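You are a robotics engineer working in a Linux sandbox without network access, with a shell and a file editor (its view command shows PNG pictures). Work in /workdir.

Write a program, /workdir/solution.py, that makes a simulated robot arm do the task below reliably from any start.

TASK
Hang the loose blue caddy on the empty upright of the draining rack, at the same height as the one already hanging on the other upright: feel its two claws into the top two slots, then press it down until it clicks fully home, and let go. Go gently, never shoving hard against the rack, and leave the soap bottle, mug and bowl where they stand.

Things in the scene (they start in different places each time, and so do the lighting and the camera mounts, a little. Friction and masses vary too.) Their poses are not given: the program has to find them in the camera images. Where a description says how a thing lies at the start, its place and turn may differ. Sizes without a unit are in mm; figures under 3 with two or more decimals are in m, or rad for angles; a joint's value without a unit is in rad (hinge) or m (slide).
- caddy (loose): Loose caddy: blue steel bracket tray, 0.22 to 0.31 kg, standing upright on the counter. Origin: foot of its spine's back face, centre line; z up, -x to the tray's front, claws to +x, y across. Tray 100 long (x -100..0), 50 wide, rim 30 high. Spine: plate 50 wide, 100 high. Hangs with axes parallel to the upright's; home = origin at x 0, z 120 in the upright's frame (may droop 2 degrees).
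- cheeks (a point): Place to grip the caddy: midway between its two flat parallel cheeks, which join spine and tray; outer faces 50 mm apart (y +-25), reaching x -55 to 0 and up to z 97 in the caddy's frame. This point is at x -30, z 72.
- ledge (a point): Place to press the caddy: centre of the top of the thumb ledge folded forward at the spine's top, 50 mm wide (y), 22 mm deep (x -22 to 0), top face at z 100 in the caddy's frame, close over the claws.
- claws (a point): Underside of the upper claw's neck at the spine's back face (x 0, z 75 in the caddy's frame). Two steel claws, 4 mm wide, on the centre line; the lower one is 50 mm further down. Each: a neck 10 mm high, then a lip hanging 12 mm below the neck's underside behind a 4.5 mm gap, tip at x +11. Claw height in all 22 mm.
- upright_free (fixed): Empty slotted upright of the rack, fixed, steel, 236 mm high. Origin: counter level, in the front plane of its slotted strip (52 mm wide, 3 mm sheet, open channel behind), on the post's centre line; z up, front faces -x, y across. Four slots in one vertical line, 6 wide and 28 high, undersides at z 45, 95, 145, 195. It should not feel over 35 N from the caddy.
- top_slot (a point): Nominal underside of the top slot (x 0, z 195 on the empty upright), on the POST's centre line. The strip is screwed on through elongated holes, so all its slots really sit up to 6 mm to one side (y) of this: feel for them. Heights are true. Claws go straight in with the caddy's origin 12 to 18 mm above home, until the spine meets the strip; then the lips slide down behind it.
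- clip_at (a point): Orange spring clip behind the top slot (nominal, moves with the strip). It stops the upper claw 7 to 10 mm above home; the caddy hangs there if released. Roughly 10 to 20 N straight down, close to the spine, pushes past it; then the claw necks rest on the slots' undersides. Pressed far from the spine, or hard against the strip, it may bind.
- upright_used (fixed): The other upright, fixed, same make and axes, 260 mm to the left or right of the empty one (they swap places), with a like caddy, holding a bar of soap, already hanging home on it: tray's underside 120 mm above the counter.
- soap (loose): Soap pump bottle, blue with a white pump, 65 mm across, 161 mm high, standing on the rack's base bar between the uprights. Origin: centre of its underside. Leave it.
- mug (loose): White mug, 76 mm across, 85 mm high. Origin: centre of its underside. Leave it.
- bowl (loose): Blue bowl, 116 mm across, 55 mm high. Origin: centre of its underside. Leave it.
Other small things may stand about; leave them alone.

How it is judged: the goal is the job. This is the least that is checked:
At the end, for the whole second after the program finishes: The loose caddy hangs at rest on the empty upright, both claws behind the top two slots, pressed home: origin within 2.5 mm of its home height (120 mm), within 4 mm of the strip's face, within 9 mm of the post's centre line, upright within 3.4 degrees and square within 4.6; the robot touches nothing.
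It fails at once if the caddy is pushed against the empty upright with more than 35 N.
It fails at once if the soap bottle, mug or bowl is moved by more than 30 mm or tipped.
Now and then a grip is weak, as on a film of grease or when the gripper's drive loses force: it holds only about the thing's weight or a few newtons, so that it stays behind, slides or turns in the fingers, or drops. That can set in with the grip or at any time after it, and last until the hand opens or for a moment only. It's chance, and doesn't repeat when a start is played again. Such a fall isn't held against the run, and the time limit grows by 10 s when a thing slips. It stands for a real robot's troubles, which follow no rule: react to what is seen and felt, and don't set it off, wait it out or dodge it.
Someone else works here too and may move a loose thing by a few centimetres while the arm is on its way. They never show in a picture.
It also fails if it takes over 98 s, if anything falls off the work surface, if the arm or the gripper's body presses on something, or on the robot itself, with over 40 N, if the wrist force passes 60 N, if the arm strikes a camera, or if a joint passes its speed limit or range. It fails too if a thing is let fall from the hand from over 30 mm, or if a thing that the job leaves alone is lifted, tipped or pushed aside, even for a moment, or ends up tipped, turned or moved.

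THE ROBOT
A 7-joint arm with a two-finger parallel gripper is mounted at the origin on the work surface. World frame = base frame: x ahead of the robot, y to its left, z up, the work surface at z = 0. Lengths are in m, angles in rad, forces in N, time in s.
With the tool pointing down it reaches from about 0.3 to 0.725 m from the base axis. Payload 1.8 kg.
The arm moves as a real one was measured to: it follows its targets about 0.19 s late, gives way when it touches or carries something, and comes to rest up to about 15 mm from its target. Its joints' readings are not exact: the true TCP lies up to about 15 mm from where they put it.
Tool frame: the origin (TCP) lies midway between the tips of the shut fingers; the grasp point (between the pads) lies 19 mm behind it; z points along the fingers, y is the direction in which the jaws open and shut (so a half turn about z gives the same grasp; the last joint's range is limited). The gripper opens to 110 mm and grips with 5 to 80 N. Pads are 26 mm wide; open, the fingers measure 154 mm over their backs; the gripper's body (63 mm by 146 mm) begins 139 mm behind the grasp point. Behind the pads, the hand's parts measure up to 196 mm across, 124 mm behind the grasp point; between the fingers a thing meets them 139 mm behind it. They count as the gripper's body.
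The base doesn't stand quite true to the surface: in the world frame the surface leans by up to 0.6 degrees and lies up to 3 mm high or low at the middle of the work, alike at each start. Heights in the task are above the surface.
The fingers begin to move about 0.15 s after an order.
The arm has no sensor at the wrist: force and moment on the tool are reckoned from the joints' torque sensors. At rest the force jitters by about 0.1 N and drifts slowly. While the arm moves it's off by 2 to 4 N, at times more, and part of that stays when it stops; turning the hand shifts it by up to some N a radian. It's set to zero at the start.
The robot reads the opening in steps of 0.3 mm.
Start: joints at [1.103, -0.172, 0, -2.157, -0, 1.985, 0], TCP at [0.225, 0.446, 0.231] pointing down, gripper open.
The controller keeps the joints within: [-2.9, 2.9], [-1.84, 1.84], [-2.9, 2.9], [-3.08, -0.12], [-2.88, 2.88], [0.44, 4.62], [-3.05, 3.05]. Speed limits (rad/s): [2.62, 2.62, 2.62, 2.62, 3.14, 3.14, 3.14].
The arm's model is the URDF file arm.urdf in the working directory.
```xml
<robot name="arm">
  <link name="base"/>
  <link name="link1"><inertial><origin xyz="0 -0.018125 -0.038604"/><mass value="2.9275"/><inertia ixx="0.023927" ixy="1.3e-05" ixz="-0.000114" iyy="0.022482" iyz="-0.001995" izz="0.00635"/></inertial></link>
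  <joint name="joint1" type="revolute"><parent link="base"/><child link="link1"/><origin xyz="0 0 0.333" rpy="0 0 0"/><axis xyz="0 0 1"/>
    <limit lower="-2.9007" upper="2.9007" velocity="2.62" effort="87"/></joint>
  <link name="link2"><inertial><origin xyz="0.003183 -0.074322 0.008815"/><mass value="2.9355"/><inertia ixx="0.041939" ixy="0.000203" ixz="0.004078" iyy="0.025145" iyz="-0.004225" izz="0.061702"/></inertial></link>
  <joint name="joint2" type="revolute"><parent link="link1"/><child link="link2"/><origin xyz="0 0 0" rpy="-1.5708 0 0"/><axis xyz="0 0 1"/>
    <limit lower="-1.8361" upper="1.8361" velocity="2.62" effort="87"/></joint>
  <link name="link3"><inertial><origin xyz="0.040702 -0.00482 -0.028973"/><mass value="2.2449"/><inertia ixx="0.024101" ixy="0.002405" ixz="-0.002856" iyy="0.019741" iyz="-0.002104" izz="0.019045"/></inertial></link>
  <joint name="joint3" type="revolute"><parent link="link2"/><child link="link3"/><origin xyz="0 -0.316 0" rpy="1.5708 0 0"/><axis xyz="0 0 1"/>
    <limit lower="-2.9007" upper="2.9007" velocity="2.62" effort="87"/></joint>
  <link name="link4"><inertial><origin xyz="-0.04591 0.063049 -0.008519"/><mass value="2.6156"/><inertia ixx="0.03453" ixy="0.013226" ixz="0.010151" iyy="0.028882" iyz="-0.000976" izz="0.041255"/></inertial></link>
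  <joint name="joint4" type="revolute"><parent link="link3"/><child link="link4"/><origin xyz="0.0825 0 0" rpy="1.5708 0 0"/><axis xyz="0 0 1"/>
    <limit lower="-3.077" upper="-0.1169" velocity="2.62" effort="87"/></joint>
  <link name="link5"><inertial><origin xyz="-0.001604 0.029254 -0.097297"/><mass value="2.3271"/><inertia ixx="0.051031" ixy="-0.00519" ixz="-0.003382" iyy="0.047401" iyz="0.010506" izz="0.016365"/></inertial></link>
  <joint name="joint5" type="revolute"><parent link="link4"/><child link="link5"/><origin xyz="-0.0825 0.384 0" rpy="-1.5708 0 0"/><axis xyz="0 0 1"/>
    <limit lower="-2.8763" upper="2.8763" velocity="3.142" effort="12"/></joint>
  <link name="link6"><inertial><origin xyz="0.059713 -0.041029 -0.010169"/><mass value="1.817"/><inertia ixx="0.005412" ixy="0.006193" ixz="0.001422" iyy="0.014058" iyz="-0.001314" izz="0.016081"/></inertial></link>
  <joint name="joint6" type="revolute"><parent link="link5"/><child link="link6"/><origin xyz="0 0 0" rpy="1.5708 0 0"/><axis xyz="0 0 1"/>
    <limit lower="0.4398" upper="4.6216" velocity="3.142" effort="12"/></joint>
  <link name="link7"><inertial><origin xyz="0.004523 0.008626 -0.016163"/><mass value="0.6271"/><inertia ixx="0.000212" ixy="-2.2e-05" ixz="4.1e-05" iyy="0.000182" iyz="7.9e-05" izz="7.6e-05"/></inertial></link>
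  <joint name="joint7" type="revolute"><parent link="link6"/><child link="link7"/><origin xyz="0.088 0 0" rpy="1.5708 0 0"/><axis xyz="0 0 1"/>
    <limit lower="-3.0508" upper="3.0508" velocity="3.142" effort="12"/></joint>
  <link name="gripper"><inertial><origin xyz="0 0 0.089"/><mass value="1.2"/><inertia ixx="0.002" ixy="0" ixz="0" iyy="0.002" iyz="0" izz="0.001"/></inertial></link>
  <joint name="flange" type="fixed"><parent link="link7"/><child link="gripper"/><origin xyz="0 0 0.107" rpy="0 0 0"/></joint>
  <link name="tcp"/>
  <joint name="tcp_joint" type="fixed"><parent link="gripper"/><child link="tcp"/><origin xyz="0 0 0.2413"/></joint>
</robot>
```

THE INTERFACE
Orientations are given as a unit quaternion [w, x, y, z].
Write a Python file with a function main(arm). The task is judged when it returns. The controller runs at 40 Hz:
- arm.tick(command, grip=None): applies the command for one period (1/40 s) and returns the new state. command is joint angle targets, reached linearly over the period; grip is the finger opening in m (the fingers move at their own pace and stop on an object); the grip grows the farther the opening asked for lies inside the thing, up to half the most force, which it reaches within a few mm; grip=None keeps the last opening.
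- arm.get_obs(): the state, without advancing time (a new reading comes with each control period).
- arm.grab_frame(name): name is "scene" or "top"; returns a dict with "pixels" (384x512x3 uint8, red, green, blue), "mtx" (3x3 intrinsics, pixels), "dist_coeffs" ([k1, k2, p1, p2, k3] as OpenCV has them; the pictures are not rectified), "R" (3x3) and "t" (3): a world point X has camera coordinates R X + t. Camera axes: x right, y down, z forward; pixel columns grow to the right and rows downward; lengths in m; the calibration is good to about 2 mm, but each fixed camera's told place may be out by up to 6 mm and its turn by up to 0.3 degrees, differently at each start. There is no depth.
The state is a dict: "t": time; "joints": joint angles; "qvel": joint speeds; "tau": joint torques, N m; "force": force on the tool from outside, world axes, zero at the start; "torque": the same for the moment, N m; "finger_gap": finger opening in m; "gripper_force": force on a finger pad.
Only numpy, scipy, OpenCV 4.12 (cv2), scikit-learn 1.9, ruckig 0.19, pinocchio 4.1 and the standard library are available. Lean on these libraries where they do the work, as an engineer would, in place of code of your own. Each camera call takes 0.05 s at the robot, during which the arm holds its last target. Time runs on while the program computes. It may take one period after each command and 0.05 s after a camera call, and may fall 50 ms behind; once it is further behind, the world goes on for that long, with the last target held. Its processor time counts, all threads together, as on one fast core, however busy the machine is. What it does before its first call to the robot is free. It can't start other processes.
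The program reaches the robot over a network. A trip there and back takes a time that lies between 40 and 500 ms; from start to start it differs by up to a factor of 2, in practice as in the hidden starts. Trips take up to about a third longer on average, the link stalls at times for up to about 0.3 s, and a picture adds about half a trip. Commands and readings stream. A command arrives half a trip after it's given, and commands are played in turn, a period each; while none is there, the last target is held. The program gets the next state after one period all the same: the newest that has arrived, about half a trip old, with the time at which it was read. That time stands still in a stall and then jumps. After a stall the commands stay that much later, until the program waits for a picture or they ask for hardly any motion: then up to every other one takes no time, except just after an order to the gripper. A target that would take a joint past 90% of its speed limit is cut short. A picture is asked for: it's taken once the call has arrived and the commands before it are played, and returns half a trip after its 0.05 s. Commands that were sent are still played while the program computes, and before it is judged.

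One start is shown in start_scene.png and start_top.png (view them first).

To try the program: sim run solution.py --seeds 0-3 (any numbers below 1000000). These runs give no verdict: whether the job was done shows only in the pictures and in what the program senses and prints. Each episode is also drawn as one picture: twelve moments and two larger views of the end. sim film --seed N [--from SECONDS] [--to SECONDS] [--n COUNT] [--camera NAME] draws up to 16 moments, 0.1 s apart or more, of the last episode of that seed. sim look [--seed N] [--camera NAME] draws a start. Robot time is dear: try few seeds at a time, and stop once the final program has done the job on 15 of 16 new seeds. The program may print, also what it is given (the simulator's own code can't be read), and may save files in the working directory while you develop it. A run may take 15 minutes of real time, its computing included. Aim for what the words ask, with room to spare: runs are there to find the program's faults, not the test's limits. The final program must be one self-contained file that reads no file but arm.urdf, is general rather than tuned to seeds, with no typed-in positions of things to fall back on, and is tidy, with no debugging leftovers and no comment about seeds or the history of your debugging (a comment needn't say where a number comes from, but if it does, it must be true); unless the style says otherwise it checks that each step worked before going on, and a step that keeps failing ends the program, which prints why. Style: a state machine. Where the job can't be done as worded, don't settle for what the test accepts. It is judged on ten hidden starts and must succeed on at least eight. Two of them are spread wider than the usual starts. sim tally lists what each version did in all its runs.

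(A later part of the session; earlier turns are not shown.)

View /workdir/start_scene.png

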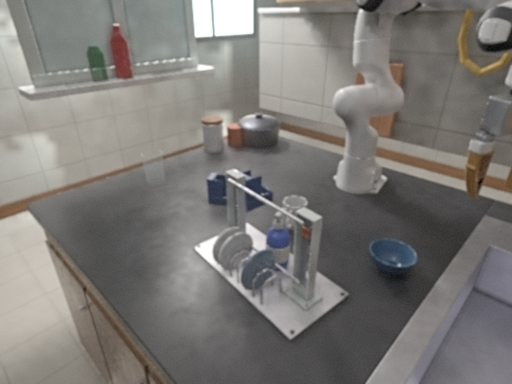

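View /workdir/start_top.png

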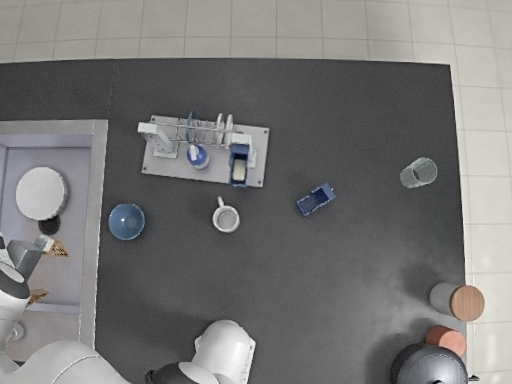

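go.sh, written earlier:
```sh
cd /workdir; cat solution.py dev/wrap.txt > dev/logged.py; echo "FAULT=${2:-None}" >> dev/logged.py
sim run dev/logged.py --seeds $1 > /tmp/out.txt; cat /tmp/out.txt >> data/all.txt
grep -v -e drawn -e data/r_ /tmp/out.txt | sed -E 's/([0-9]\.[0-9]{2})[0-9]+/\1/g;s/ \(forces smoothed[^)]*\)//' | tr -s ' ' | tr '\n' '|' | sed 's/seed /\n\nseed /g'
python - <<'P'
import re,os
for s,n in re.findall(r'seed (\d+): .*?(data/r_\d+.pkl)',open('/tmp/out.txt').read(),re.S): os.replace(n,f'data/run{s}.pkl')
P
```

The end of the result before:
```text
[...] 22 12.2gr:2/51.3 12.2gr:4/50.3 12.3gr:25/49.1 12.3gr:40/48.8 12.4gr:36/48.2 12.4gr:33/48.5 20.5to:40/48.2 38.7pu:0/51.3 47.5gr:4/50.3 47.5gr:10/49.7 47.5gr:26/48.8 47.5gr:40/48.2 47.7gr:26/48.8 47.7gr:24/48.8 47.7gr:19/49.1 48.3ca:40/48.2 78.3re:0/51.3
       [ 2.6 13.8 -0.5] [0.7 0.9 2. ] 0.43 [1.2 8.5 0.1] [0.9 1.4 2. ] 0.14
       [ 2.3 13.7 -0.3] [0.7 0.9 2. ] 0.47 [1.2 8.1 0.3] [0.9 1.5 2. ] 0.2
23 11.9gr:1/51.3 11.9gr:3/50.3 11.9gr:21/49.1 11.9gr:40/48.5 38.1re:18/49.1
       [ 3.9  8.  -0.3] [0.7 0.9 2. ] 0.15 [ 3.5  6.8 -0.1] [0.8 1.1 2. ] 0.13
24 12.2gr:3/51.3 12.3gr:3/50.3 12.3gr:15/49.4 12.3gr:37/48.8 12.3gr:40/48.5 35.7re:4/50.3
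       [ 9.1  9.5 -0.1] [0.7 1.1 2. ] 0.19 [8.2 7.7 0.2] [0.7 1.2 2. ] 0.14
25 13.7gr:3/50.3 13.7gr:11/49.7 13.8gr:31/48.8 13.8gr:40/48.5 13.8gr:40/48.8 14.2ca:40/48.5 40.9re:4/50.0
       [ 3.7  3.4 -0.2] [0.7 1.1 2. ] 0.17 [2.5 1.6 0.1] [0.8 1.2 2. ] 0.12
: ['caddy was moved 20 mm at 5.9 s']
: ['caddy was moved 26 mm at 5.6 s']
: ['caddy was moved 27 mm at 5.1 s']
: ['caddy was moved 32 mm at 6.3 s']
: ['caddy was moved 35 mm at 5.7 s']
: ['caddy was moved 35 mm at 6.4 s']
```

```bash
cd /workdir && python - <<'E'
import pickle,numpy as np
L=pickle.load(open('data/run22.pkl','rb'))['log']
for a,b,s in((12.2,12.7,1),(12.7,20.3,15),(20.3,20.7,1),(47.4,48.5,1)):
    print([(round(l['t'],2),round(l['gripper_force'],2),round(l['finger_gap']*1e3,1)) for l in L if a<l['t']<b][::s])
import glob
for f in sorted(glob.glob('data/run*.pkl')):
    L=pickle.load(open(f,'rb'))['log'];g=np.array([l['gripper_force'] for l in L if l['tag'] in('carry','sight','touch','search','insert','seat','press')])
    if len(g):print(f,g.min().round(2),g.max().round(2),end='; ')
E
```

```text
[(12.22, 4.47, 50.3), (12.26, 24.55, 49.1), (12.28, 39.64, 48.8), (12.31, 39.48, 48.8), (12.32, 39.49, 48.8), (12.35, 39.49, 48.8), (12.38, 39.49, 48.8), (12.4, 35.87, 48.2), (12.43, 33.39, 48.5), (12.45, 33.0, 48.5), (12.47, 32.81, 48.5), (12.49, 32.68, 48.5), (12.53, 32.63, 48.5), (12.55, 32.62, 48.5), (12.57, 32.62, 48.5), (12.6, 32.62, 48.5), (12.63, 32.62, 48.5), (12.66, 32.62, 48.5), (12.68, 32.61, 48.5)]
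[(12.72, 32.62, 48.5), (13.11, 32.62, 48.5), (13.48, 32.62, 48.5), (13.84, 32.61, 48.5), (14.22, 32.61, 48.5), (14.6, 32.61, 48.5), (14.97, 32.61, 48.5), (15.35, 32.61, 48.5), (15.71, 32.62, 48.5), (16.09, 32.62, 48.5), (16.73, 32.62, 48.5), (17.1, 32.61, 48.5), (17.47, 32.62, 48.5), (18.09, 32.62, 48.5), (18.46, 32.62, 48.5), (18.83, 32.62, 48.5), (19.21, 32.62, 48.5), (19.58, 32.61, 48.5), (19.96, 32.61, 48.5)]
[(20.31, 32.61, 48.5), (20.33, 32.61, 48.5), (20.35, 32.61, 48.5), (20.39, 32.61, 48.5), (20.41, 32.61, 48.5), (20.43, 32.61, 48.5), (20.47, 32.61, 48.5), (20.48, 32.61, 48.5), (20.51, 40.24, 48.2), (20.53, 40.0, 48.2), (20.56, 40.0, 48.2), (20.57, 40.0, 48.2), (20.62, 40.0, 48.2), (20.64, 40.0, 48.2), (20.66, 40.0, 48.2), (20.68, 40.0, 48.2)]
[(47.42, 0.82, 52.5), (47.44, 0.91, 51.6), (47.48, 3.66, 50.3), (47.5, 10.17, 49.7), (47.52, 26.35, 48.8), (47.55, 39.92, 48.2), (47.58, 39.83, 48.2), (47.6, 39.83, 48.2), (47.62, 39.83, 48.2), (47.65, 39.83, 48.2), (47.67, 39.83, 48.2), (47.7, 26.48, 48.8), (47.71, 23.64, 48.8), (47.74, 19.32, 49.1), (47.77, 18.37, 49.1), (47.81, 18.14, 49.1), (47.83, 18.09, 49.1), (47.85, 18.07, 49.1), (47.88, 18.07, 49.1), (47.89, 18.06, 49.1), (47.93, 18.06, 49.1), (47.94, 18.06, 49.1), (47.98, 18.06, 49.1), (48.0, 18.06, 49.1), (48.03, 18.06, 49.1), (48.05, 18.06, 49.1), (48.08, 18.06, 49.1), (48.11, 18.06, 49.1), (48.12, 18.07, 49.1), (48.15, 18.06, 49.1), (48.18, 18.06, 49.1), (48.2, 18.06, 49.1), (48.23, 18.06, 49.1), (48.25, 18.06, 49.1), (48.27, 40.02, 48.2), (48.29, 40.0, 48.2), (48.32, 40.0, 48.2), (48.35, 40.0, 48.2), (48.38, 40.0, 48.2), (48.41, 40.0, 48.2), (48.42, 40.0, 48.2), (48.45, 40.0, 48.2), (48.46, 40.0, 48.2)]
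data/run0.pkl 39.1 39.37; data/run1.pkl 39.61 39.76; data/run10.pkl 39.69 39.8; data/run11.pkl 39.76 39.82; data/run12.pkl 39.82 39.92; data/run13.pkl 0.0 39.99; data/run14.pkl 0.0 39.81; data/run15.pkl 9.02 39.85; data/run16.pkl 39.74 39.86; data/run17.pkl 2.93 40.0; data/run18.pkl 39.86 39.91; data/run19.pkl 39.81 39.88; data/run2.pkl 39.11 39.59; data/run20.pkl 39.9 39.93; data/run21.pkl 39.73 39.84; data/run22.pkl 18.06 40.24; data/run23.pkl 39.78 39.88; data/run24.pkl 39.61 39.73; data/run25.pkl 39.63 39.8; data/run3.pkl 39.97 39.99; data/run4.pkl 39.51 39.63; data/run5.pkl 39.85 39.89; data/run6.pkl 39.65 39.8; data/run7.pkl 39.94 39.97; data/run8.pkl 39.18 39.44; data/run9.pkl 39.36 39.53;
```

```bash
cd /workdir && cp solution.py dev/before_final.py && python - <<'E'
import re
exec(open('dev/ed.py').read())
rep('''    LAST_JOINT_RANGE = 2.95
''','''    LAST_JOINT_RANGE = 2.95
    FIRM_GRIP = 37.0        # on a pad, of the 40 N that the drive gives when all is well
''')
rep('''    def gains(self, joint_gains''','''    @property
    def grips_firmly(self):
        return max(state["gripper_force"] for state in self.recent) > self.FIRM_GRIP

    def gains(self, joint_gains''')
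rep('''            if self.state["gripper_force"] > 30:
''','''            if self.grips_firmly:
''')
rep('''        self.wait(0.2)


class Feeler''','''        self.wait(0.3)


class Feeler''')
rep('''max(state["gripper_force"] for state in robot.recent) < 15:''','''not robot.grips_firmly:''')
between('''    def take_hold(self):''','''    def let_go(self''','''    def take_hold(self):
        """Shut the fingers, anew if the grip feels weak; True if they lie flat and firm on the caddy's cheeks."""
        robot = self.robot
        for _ in range(3):
            robot.close_fingers(CADDY_WIDTH)
            if not CADDY_WIDTH - 5 * MM < robot.state["finger_gap"] < CADDY_WIDTH + 1 * MM:
                break
            if robot.grips_firmly:
                robot.payload, robot.watch, self.bad_grip = CADDY_WEIGHT, self.watch_grip, False
                return True
            robot.open_fingers(AJAR)
        return False

''')
rep('''mismatch > 0.25 or self.bad_grip:''','''mismatch > 0.25 or not robot.grips_firmly:''')
rep('''            return self.divert("put_down", "the caddy is not held as it should be")
''','''            return self.divert("put_down", "the caddy is not held as it should be")
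        self.bad_grip = False
''')
rep('''        if mismatch < 0.35:
            self.drift = drift''','''        if mismatch < 0.55:     # the hand's body may hide nearly half of the fingers
            self.drift = drift''')
rep('''            return self.divert("look", "the fingers missed the cheeks")''','''            return self.divert("look", "the fingers got no good hold of the cheeks")''')
rep('''            return self.divert("release", "the fingers missed the cheeks")''','''            return self.divert("release", "the fingers got no good hold of the cheeks")''')
rep('''x, covariance, mismatch = fit_outline([side_on, take''','''x, covariance, _ = fit_outline([side_on, take''')
rep('''    return best[1]

# ---''','''    return best[1]


# ---''')
rep('''        clock = np.r_[0, np.cumsum(np.hypot(travel, turn) + 1e-9)]
        phase = np.linspace(0, 1, round((1.2 * clock[-1] + 0.5) / DT))
        return spline(np.interp(clock[-1] * phase ** 2 * (3 - 2 * phase), clock, dense))''','''        times = np.r_[0, np.cumsum(np.hypot(travel, turn) + 1e-9)]
        phase = np.linspace(0, 1, round((1.2 * times[-1] + 0.5) / DT))
        return spline(np.interp(times[-1] * phase ** 2 * (3 - 2 * phase), times, dense))''')
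save()
t=open('solution.py').read()
t=re.sub(r'\n *print\("[A-Z]{4,}", .*','',t)
open('solution.py','w').write(t)
w=open('dev/wrap.txt').read()
w=w.replace("if g>.06 or t>s.t0+delay+dur: s.over=True;return g","if not s.on and g>.04: return g\n        s.on=True\n        if g>.06 or t>s.t0+delay+dur: s.over=True;return g").replace("t0=None;over","on=False;t0=None;over")
open('dev/wrap.txt','w').write(w)
E
grep -n "print(" solution.py; diff dev/before_final.py solution.py | head -120; awk 'length>120' solution.py
python - <<'E'
import ast,re
t=open('/workdir/solution.py').read();tr=ast.parse(t)
names={n.id for n in ast.walk(tr) if isinstance(n,ast.Name)}|{n.attr for n in ast.walk(tr) if isinstance(n,ast.Attribute)}|{n.name for n in ast.walk(tr) if isinstance(n,(ast.FunctionDef,ast.ClassDef))}
print([n for n in names if len(re.findall(r'\b'+n+r'\b',t))==1 and (n.isupper() or re.search(r'def '+n+r'\b',t))])
for f in ast.walk(tr):
    if isinstance(f,ast.FunctionDef):
        st={n.id for n in ast.walk(f) if isinstance(n,ast.Name) and isinstance(n.ctx,ast.Store)};ld={n.id for n in ast.walk(f) if isinstance(n,ast.Name) and isinstance(n.ctx,ast.Load)}
        if st-ld-{'_'}:print(f.name,st-ld-{'_'})
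E
```

```text
623:            print(f"{self.robot.time:5.1f} s  {self.state}")
628:        print(f"{self.robot.time:5.1f} s  the caddy hangs home")
634:        print(f"         {reason}")
1107:        print(f"Stopped: {failure}")
305a306
> 
330a332
>     FIRM_GRIP = 37.0        # on a pad, of the 40 N that the drive gives when all is well
395a398,401
>     @property
>     def grips_firmly(self):
>         return max(state["gripper_force"] for state in self.recent) > self.FIRM_GRIP
> 
468,470c474,476
<         clock = np.r_[0, np.cumsum(np.hypot(travel, turn) + 1e-9)]
<         phase = np.linspace(0, 1, round((1.2 * clock[-1] + 0.5) / DT))
<         return spline(np.interp(clock[-1] * phase ** 2 * (3 - 2 * phase), clock, dense))
---
>         times = np.r_[0, np.cumsum(np.hypot(travel, turn) + 1e-9)]
>         phase = np.linspace(0, 1, round((1.2 * times[-1] + 0.5) / DT))
>         return spline(np.interp(times[-1] * phase ** 2 * (3 - 2 * phase), times, dense))
505c511
<             if self.state["gripper_force"] > 30:
---
>             if self.grips_firmly:
507c513
<         self.wait(0.2)
---
>         self.wait(0.3)
642c648
<         if not self.bad_grip and max(state["gripper_force"] for state in robot.recent) < 15:
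---
>         if not self.bad_grip and not robot.grips_firmly:
650c656
<         """Shut the fingers; True if they lie flat on the caddy's cheeks."""
---
>         """Shut the fingers, anew if the grip feels weak; True if they lie flat and firm on the caddy's cheeks."""
652,656c658,666
<         robot.close_fingers(CADDY_WIDTH)
<         if not CADDY_WIDTH - 5 * MM < robot.state["finger_gap"] < CADDY_WIDTH + 1 * MM:
<             return False
<         robot.payload, robot.watch, self.bad_grip = CADDY_WEIGHT, self.watch_grip, False
<         return True
---
>         for _ in range(3):
>             robot.close_fingers(CADDY_WIDTH)
>             if not CADDY_WIDTH - 5 * MM < robot.state["finger_gap"] < CADDY_WIDTH + 1 * MM:
>                 break
>             if robot.grips_firmly:
>                 robot.payload, robot.watch, self.bad_grip = CADDY_WEIGHT, self.watch_grip, False
>                 return True
>             robot.open_fingers(AJAR)
>         return False
724d733
<         print("HANG", x / MM, np.sqrt(np.diag(covariance)) / MM, mismatch)
732d740
<         print("STAY", x / MM, mismatch)
763d770
<         print("TUGGED", (x - feel.now[0]) / MM)
825,826c832
<         print("DRIFT", drift / MM, mismatch)
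<         if mismatch < 0.35:
---
>         if mismatch < 0.55:     # the hand's body may hide nearly half of the fingers
854c860
<             return self.divert("look", "the fingers missed the cheeks")
---
>             return self.divert("look", "the fingers got no good hold of the cheeks")
895d900
<         print("SIGHT", x[:4] / MM, x[4] / DEG, mismatch)
897c902
<         if astray or mismatch > 0.25 or self.bad_grip:
---
>         if astray or mismatch > 0.25 or not robot.grips_firmly:
900a906
>         self.bad_grip = False
902,903c908
<         x, covariance, mismatch = fit_outline([side_on, take_sighting()], x, [7 * MM] * 3 + [6 * MM, 2 * DEG], 5)
<         print("SIGHT", x[:4] / MM, x[4] / DEG, np.sqrt(np.diag(covariance)) / MM, mismatch)
---
>         x, covariance, _ = fit_outline([side_on, take_sighting()], x, [7 * MM] * 3 + [6 * MM, 2 * DEG], 5)
931d935
<         print("TOUCH", feel.now / MM, error / MM)
966d969
<         print("SLOT", feel.now / MM)
990d992
<         print("SEATED", feel.now / MM, depth / MM)
1006d1007
<         print("PRESSED", feel.now / MM, above / MM, force, feel.load)
1044c1045
<             return self.divert("release", "the fingers missed the cheeks")
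---
>             return self.divert("release", "the fingers got no good hold of the cheeks")
['main', 'LOCAL_WORLD_ALIGNED', 'TM_CCORR', 'MORPH_ELLIPSE', 'MORPH_CLOSE']
find_standing_caddy {'count'}
```

```bash
cd /workdir && sed -i 's/    count, labels, stats, centres =/    _, labels, stats, centres =/' solution.py && bash dev/go.sh 22 "('grasp',0,.047,99,0)"; echo; bash dev/go.sh 13 "('touch',3,.0498,99,1)"
```

```text


seed 22: ran (36.92 s, 0.67 s of it while the program computed)| peaks: {'wrist_N': 12.68, 'joint_speed': 0.53}| printed:| 0.0 s survey| 0.6 s look| 6.8 s grasp| 11.9 s carry| 15.2 s sight| 17.5 s touch| 23.2 s search| 28.7 s insert| 28.9 s seat| 30.6 s press| 33.7 s release| 35.2 s verify| 35.5 s the caddy hangs home|1 run|


seed 13: ran (76.71 s, 1.68 s of it while the program computed)| peaks: {'wrist_N': 19.36, 'joint_speed': 0.46}; upsets: ['caddy was moved 32 mm at 6.1 s']| printed:| 0.0 s survey| 0.6 s look| 7.6 s grasp| 13.9 s carry| 20.1 s sight| 22.5 s touch| 29.4 s search| 35.8 s insert| 35.8 s seat| the spine did not meet the strip| 37.5 s back_out| 42.7 s sight| the caddy is not held as it should be| 43.8 s put_down| 52.9 s look| the caddy is not where it was| 54.9 s recover| the caddy seems to hang 8 mm high| 62.6 s regrip| 69.5 s press| 73.5 s release| 74.9 s verify| 75.2 s the caddy hangs home|1 run|
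```

```bash
cd /workdir && python - <<'E'
import pickle
L=pickle.load(open('data/run22.pkl','rb'))['log']
print([(round(l['t'],2),round(l['gripper_force'],1)) for l in L if 10.5<l['t']<13][::4])
E
bash dev/go.sh 26 "('grasp',0,.0488,99,0)"
```

```text
[(10.53, 0.0), (10.62, 0.0), (10.73, 0.0), (10.82, 0.0), (10.93, 0.0), (11.03, 0.0), (11.12, 0.0), (11.22, 0.0), (11.32, 1.0), (11.43, 1.0), (11.53, 4.0), (11.62, 39.7), (11.73, 39.7), (11.82, 39.7), (11.93, 39.7), (12.03, 39.7), (12.12, 39.7), (12.22, 39.7), (12.32, 39.7), (12.43, 39.7), (12.53, 39.7), (12.63, 39.7), (12.72, 39.7), (12.82, 39.7), (12.93, 39.7)]


seed 26: ran (38.94 s, 1.04 s of it while the program computed)| peaks: {'wrist_N': 14.22, 'joint_speed': 0.53}| printed:| 0.0 s survey| 0.6 s look| 6.6 s grasp| 14.7 s carry| 18.4 s sight| 20.7 s touch| 25.4 s search| 30.8 s insert| 30.9 s seat| 32.6 s press| 35.8 s release| 37.2 s verify| 37.6 s the caddy hangs home|1 run|
```

```bash
cd /workdir && python - <<'E'
import pickle
L=pickle.load(open('data/run26.pkl','rb'))['log']
print([(round(l['t'],1),round(l['gripper_force'])) for l in L if 10.5<l['t']<15][::8])
exec(open('dev/ed.py').read())
rep('''                return True
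            robot.open_fingers(AJAR)''','''                return True
            self.note("the grip feels weak")
            robot.open_fingers(AJAR)''')
rep('''    @staticmethod
    def divert(state, reason):
        print(f"         {reason}")
        return state
''','''    @staticmethod
    def note(text):
        print(f"         {text}")

    def divert(self, state, reason):
        self.note(reason)
        return state
''')
save()
E
cat > dev/fin.sh <<'E'
cd /workdir; sim run solution.py --seeds $1 > /tmp/out.txt; cat /tmp/out.txt >> data/final.txt
sed -E 's/ \(forces smoothed[^)]*\)//' /tmp/out.txt | tr -s ' ' | tr '\n' '|' | sed 's/seed /\nseed /g'
E
bash dev/fin.sh 100-105
```

```text
[(10.5, 0), (10.7, 0), (10.9, 0), (11.1, 0), (11.3, 0), (11.5, 0), (11.7, 1), (11.9, 14), (12.1, 17), (12.3, 17), (12.5, 17), (12.7, 17), (12.9, 17), (13.1, 17), (13.3, 17), (13.5, 0), (13.7, 0), (13.9, 0), (14.1, 0), (14.3, 4), (14.5, 40), (14.7, 40), (14.9, 40)]

seed 100: ran (52.14 s, 1.01 s of it while the program computed)| peaks: {'wrist_N': 12.76, 'joint_speed': 0.48}| printed:| 0.0 s survey| 0.5 s look| 7.6 s grasp| 12.8 s turn| 15.4 s look| 18.1 s grasp| 24.1 s carry| 30.5 s sight| 32.6 s touch| 37.2 s search| 43.2 s insert| 44.4 s seat| 46.1 s press| 49.1 s release| 50.5 s verify| 50.8 s the caddy hangs home|
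seed 101: ran (36.22 s, 1.05 s of it while the program computed)| peaks: {'wrist_N': 13.3, 'joint_speed': 0.4}| printed:| 0.0 s survey| 0.6 s look| 7.1 s grasp| 13.4 s carry| 17.8 s sight| 20.1 s touch| 24.7 s search| 28.4 s insert| 28.4 s seat| 30.2 s press| 33.2 s release| 34.6 s verify| 34.9 s the caddy hangs home|
seed 102: ran (41.57 s, 1.45 s of it while the program computed)| peaks: {'wrist_N': 12.39, 'joint_speed': 0.51}; upsets: ['caddy was moved 26 mm at 6.1 s']| printed:| 0.0 s survey| 0.5 s look| 7.8 s grasp| 12.9 s carry| 19.0 s sight| 21.4 s touch| 26.7 s search| 32.9 s insert| 33.8 s seat| 35.5 s press| 38.4 s release| 39.8 s verify| 40.2 s the caddy hangs home|
seed 103: ran (41.35 s, 0.96 s of it while the program computed)| peaks: {'wrist_N': 12.6, 'joint_speed': 0.58}; upsets: ['caddy was moved 18 mm at 5.5 s']| printed:| 0.0 s survey| 0.6 s look| 7.7 s grasp| 12.9 s carry| 18.1 s sight| 20.5 s touch| 25.9 s search| 32.5 s insert| 33.5 s seat| 35.2 s press| 38.2 s release| 39.7 s verify| 40.0 s the caddy hangs home|
seed 104: ran (38.26 s, 0.93 s of it while the program computed)| peaks: {'wrist_N': 12.26, 'joint_speed': 0.4}| printed:| 0.0 s survey| 0.6 s look| 6.9 s grasp| 13.1 s carry| 17.4 s sight| 19.4 s touch| 24.2 s search| 30.2 s insert| 30.3 s seat| 32.0 s press| 35.0 s release| 36.5 s verify| 36.9 s the caddy hangs home|
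seed 105: ran (45.47 s, 1.05 s of it while the program computed)| peaks: {'wrist_N': 13.32, 'joint_speed': 0.43}; upsets: ['caddy was moved 29 mm at 6.0 s']| printed:| 0.0 s survey| 0.6 s look| 6.9 s grasp| 13.4 s carry| 18.8 s sight| 21.6 s touch| 26.9 s search| 33.1 s insert| 33.9 s seat| 35.6 s press| 38.5 s release| 40.0 s verify| the caddy is not to be seen on the upright| 40.3 s recover| 44.0 s the caddy hangs home|
seed 100 drawn, picture: /workdir/pics/film_58_100.png|
seed 101 drawn, picture: /workdir/pics/film_58_101.png|
seed 102 drawn, picture: /workdir/pics/film_58_102.png|
seed 103 drawn, picture: /workdir/pics/film_58_103.png|
seed 104 drawn, picture: /workdir/pics/film_58_104.png|
seed 105 drawn, picture: /workdir/pics/film_58_105.png|6 run|
```

View /workdir/pics/film_58_105.png

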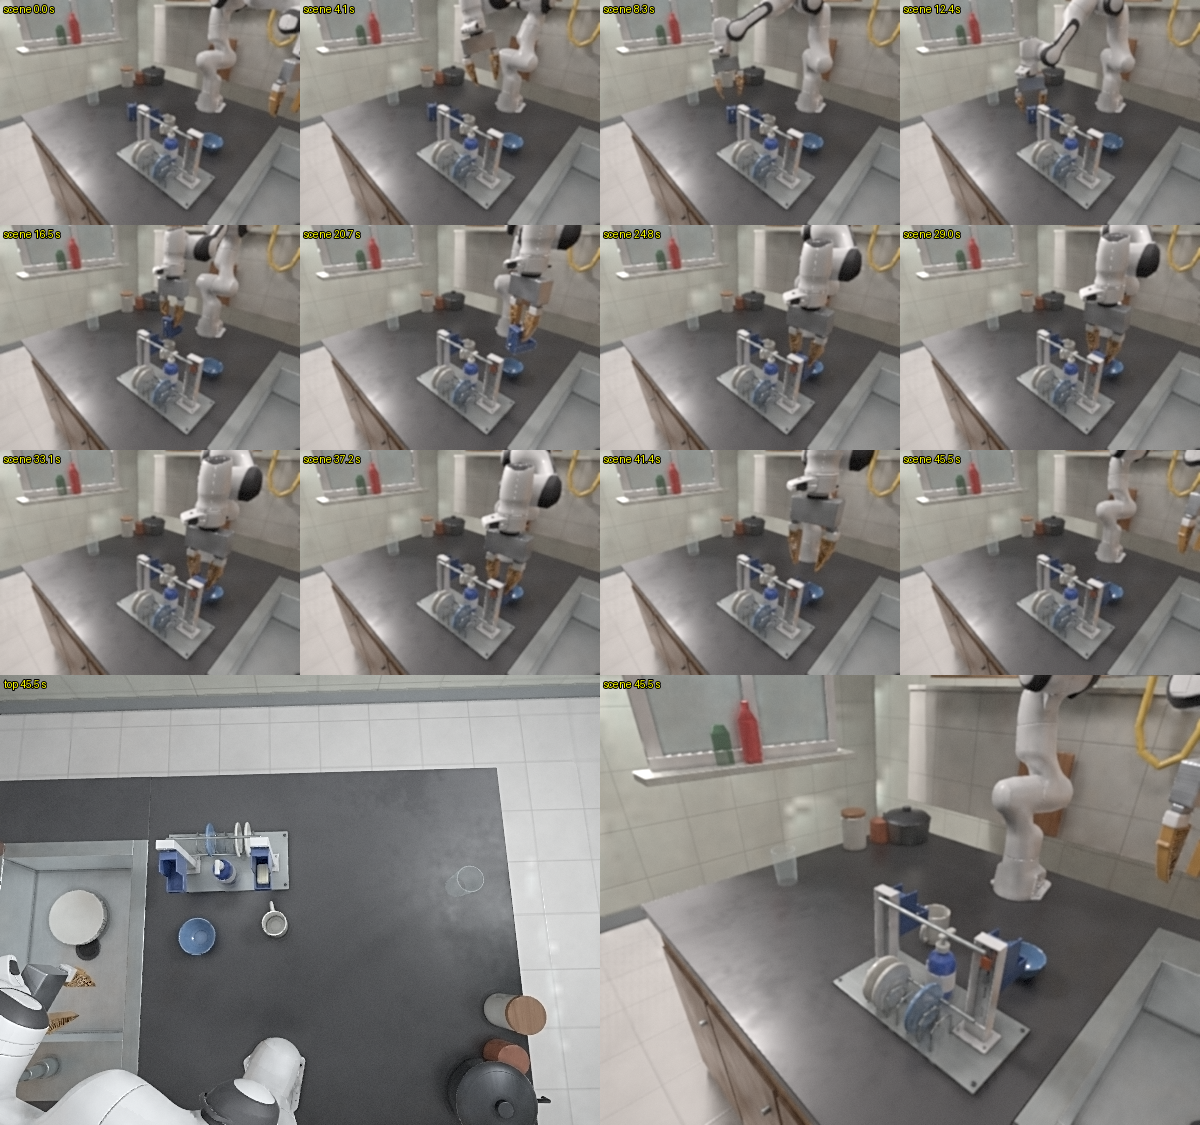

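```bash
cd /workdir && bash dev/fin.sh 106-110
```

```text

seed 106: ran (38.43 s, 1.0 s of it while the program computed)| peaks: {'wrist_N': 13.64, 'joint_speed': 0.52}| printed:| 0.0 s survey| 0.7 s look| 7.4 s grasp| 14.0 s carry| 18.7 s sight| 21.1 s touch| 26.0 s search| 30.2 s insert| 30.4 s seat| 32.1 s press| 35.1 s release| 36.6 s verify| 37.1 s the caddy hangs home|
seed 107: ran (40.39 s, 1.01 s of it while the program computed)| peaks: {'wrist_N': 14.06, 'joint_speed': 0.4}| printed:| 0.0 s survey| 0.6 s look| 7.5 s grasp| 13.3 s carry| 18.9 s sight| 21.4 s touch| 27.0 s search| 32.3 s insert| 32.5 s seat| 34.2 s press| 37.2 s release| 38.7 s verify| 39.0 s the caddy hangs home|
seed 108: ran (38.85 s, 1.02 s of it while the program computed)| peaks: {'wrist_N': 14.58, 'joint_speed': 0.43}; upsets: ['caddy was moved 27 mm at 5.9 s']| printed:| 0.0 s survey| 0.7 s look| 7.7 s grasp| 13.0 s carry| 18.5 s sight| 20.9 s touch| 25.8 s search| 30.4 s insert| 30.6 s seat| 32.4 s press| 35.6 s release| 37.1 s verify| 37.5 s the caddy hangs home|
seed 109: ran (38.03 s, 1.23 s of it while the program computed)| peaks: {'wrist_N': 13.75, 'joint_speed': 0.38}| printed:| 0.0 s survey| 0.6 s look| 7.7 s grasp| 13.2 s carry| 18.3 s sight| 20.7 s touch| 25.5 s search| 29.9 s insert| 30.1 s seat| 31.9 s press| 34.9 s release| 36.4 s verify| 36.7 s the caddy hangs home|
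seed 110: stopped at 108.01 s: out of time (108.01 s, 1.68 s of it while the program computed)| peaks: {'wrist_N': 22.03, 'joint_speed': 0.4}| printed:| 0.0 s survey| 0.5 s look| 7.4 s grasp| 13.0 s carry| 17.2 s sight| 19.4 s touch| 25.4 s search| 31.1 s insert| 32.8 s seat| 34.6 s press| 40.5 s release| 42.0 s verify| the caddy is not to be seen on the upright| 42.3 s recover| 46.7 s look| 50.1 s grasp| 56.1 s carry| 58.7 s sight| the caddy is not held as it should be| 59.2 s put_down| 66.5 s look| 69.2 s grasp| 74.6 s carry| 78.8 s sight| the caddy is not held as it should be| 79.4 s put_down| 87.4 s look| 90.0 s grasp| 95.5 s carry| 99.6 s sight| the caddy is not held as it should be| 100.3 s put_down|
seed 106 drawn, picture: /workdir/pics/film_63_106.png|
seed 107 drawn, picture: /workdir/pics/film_63_107.png|
seed 108 drawn, picture: /workdir/pics/film_63_108.png|
seed 109 drawn, picture: /workdir/pics/film_63_109.png|
seed 110 drawn, picture: /workdir/pics/film_63_110.png|5 run|
```

View /workdir/pics/film_63_110.png

```bash
cd /workdir && sim film --seed 110 --from 31 --to 46 --n 16; sim film --seed 110 --from 46 --to 68 --n 16 --camera top
```

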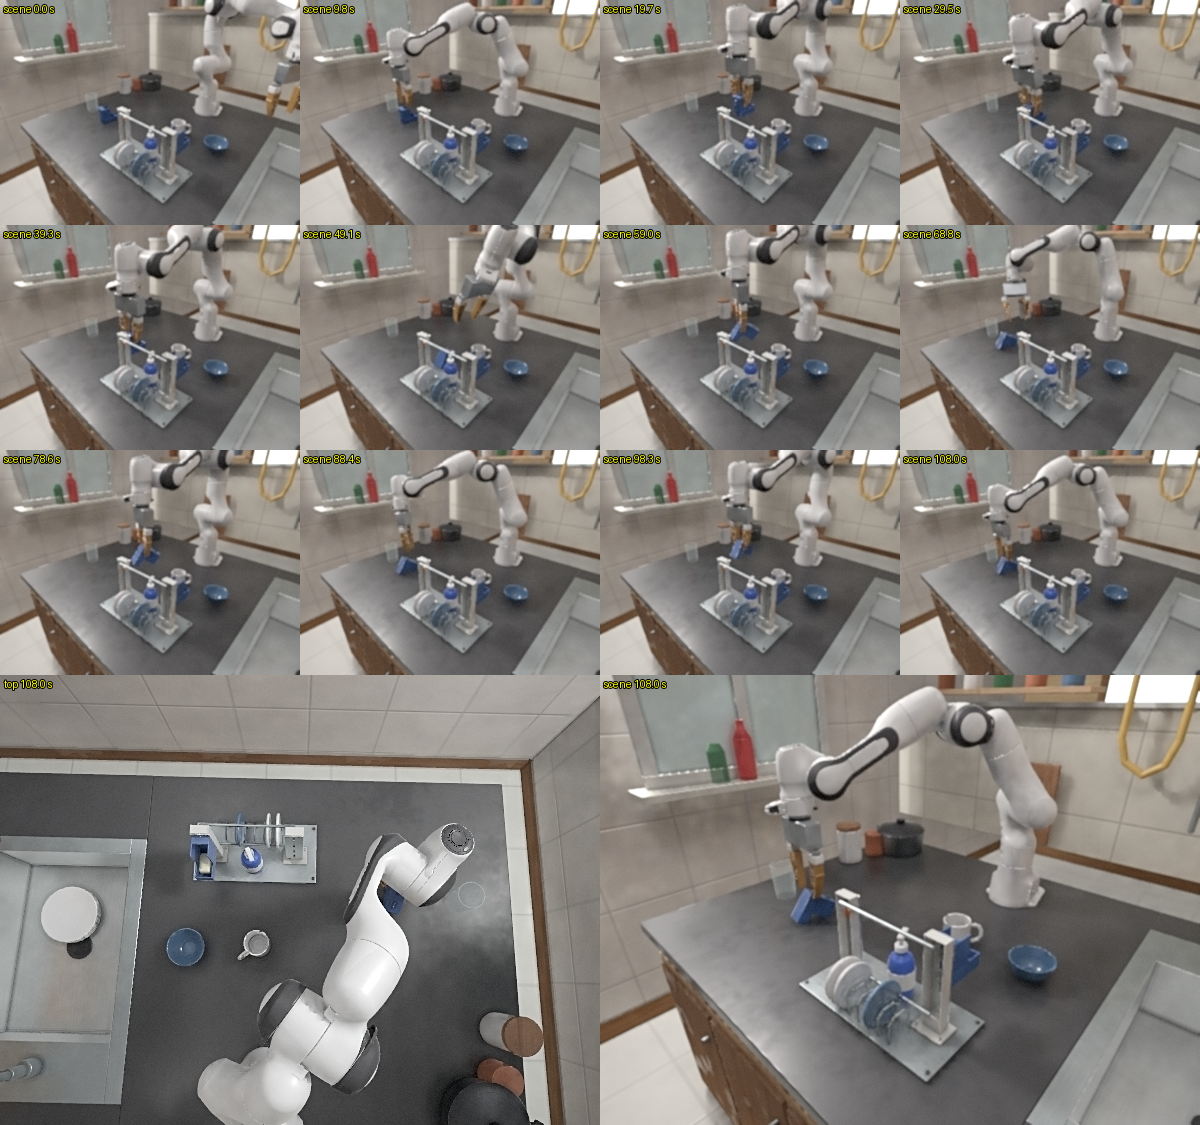

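```text
picture: /workdir/pics/part_12_110.png
picture: /workdir/pics/part_13_110.png
```

View /workdir/pics/part_12_110.png

View /workdir/pics/part_13_110.png

```bash
cd /workdir && sim tally | tail -4; sim --help | head -40
```

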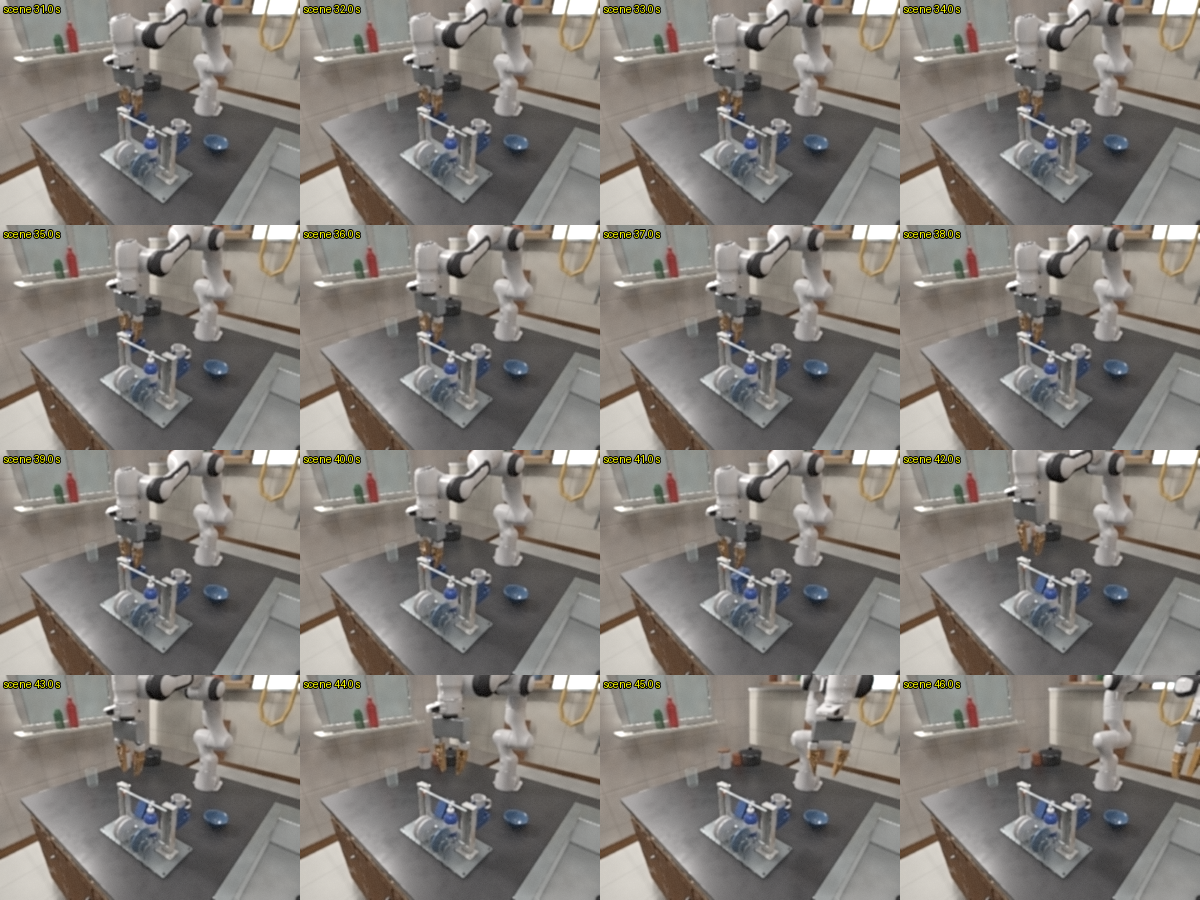

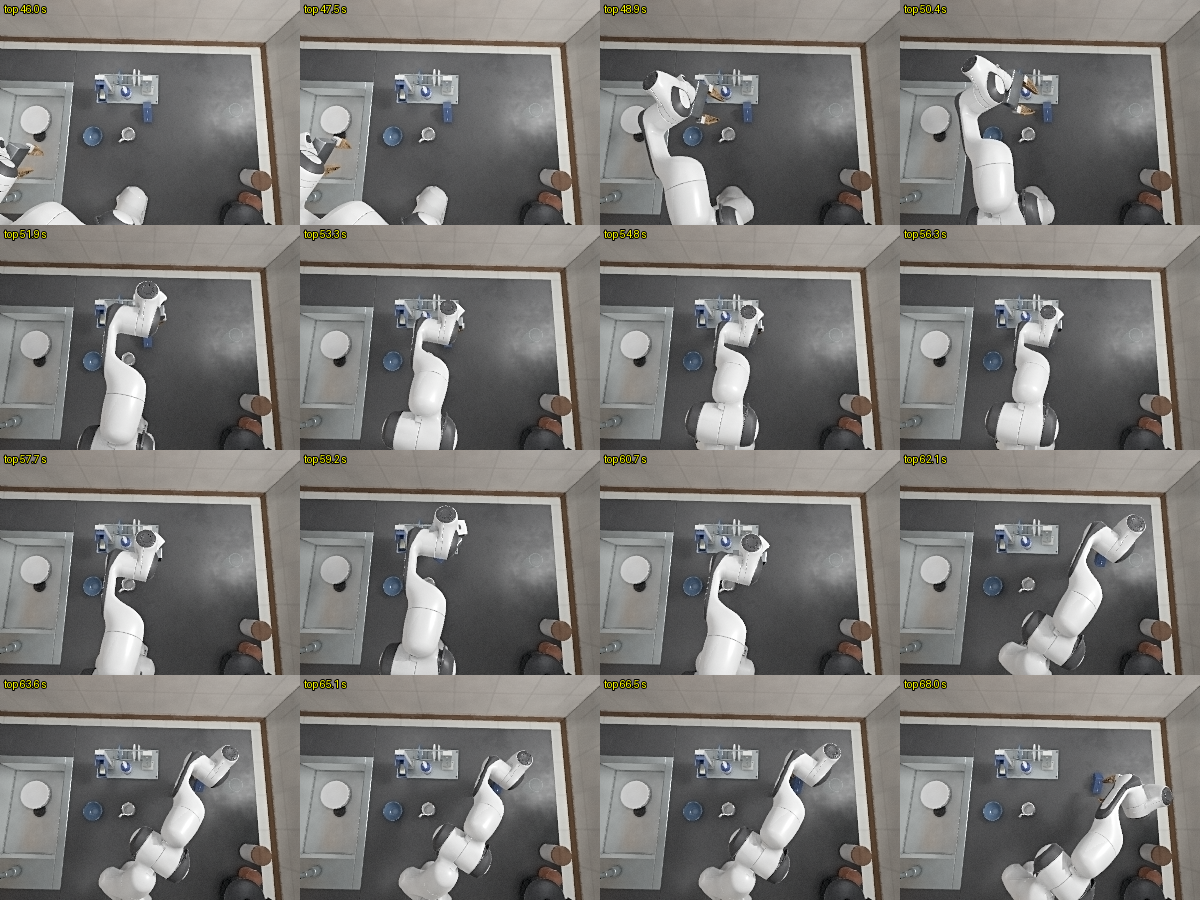

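```text
version 15, dev/logged.py: 1 runs, on seeds 22; peak wrist force 13 N, highest fall 0 mm, largest shift of a thing to be left alone 0 mm
version 16, dev/logged.py: 1 runs, on seeds 13; peak wrist force 19 N, highest fall 0 mm, largest shift of a thing to be left alone 0 mm
version 17, dev/logged.py: 1 runs, on seeds 26; peak wrist force 14 N, highest fall 0 mm, largest shift of a thing to be left alone 0 mm
version 18, solution.py as it stands: 11 runs, on seeds 100-110; peak wrist force 22 N, highest fall 18 mm, largest shift of a thing to be left alone 0 mm
usage: sim [-h] {run,look,film,tally} ...

positional arguments:
  {run,look,film,tally}

options:
  -h, --help            show this help message and exit
```

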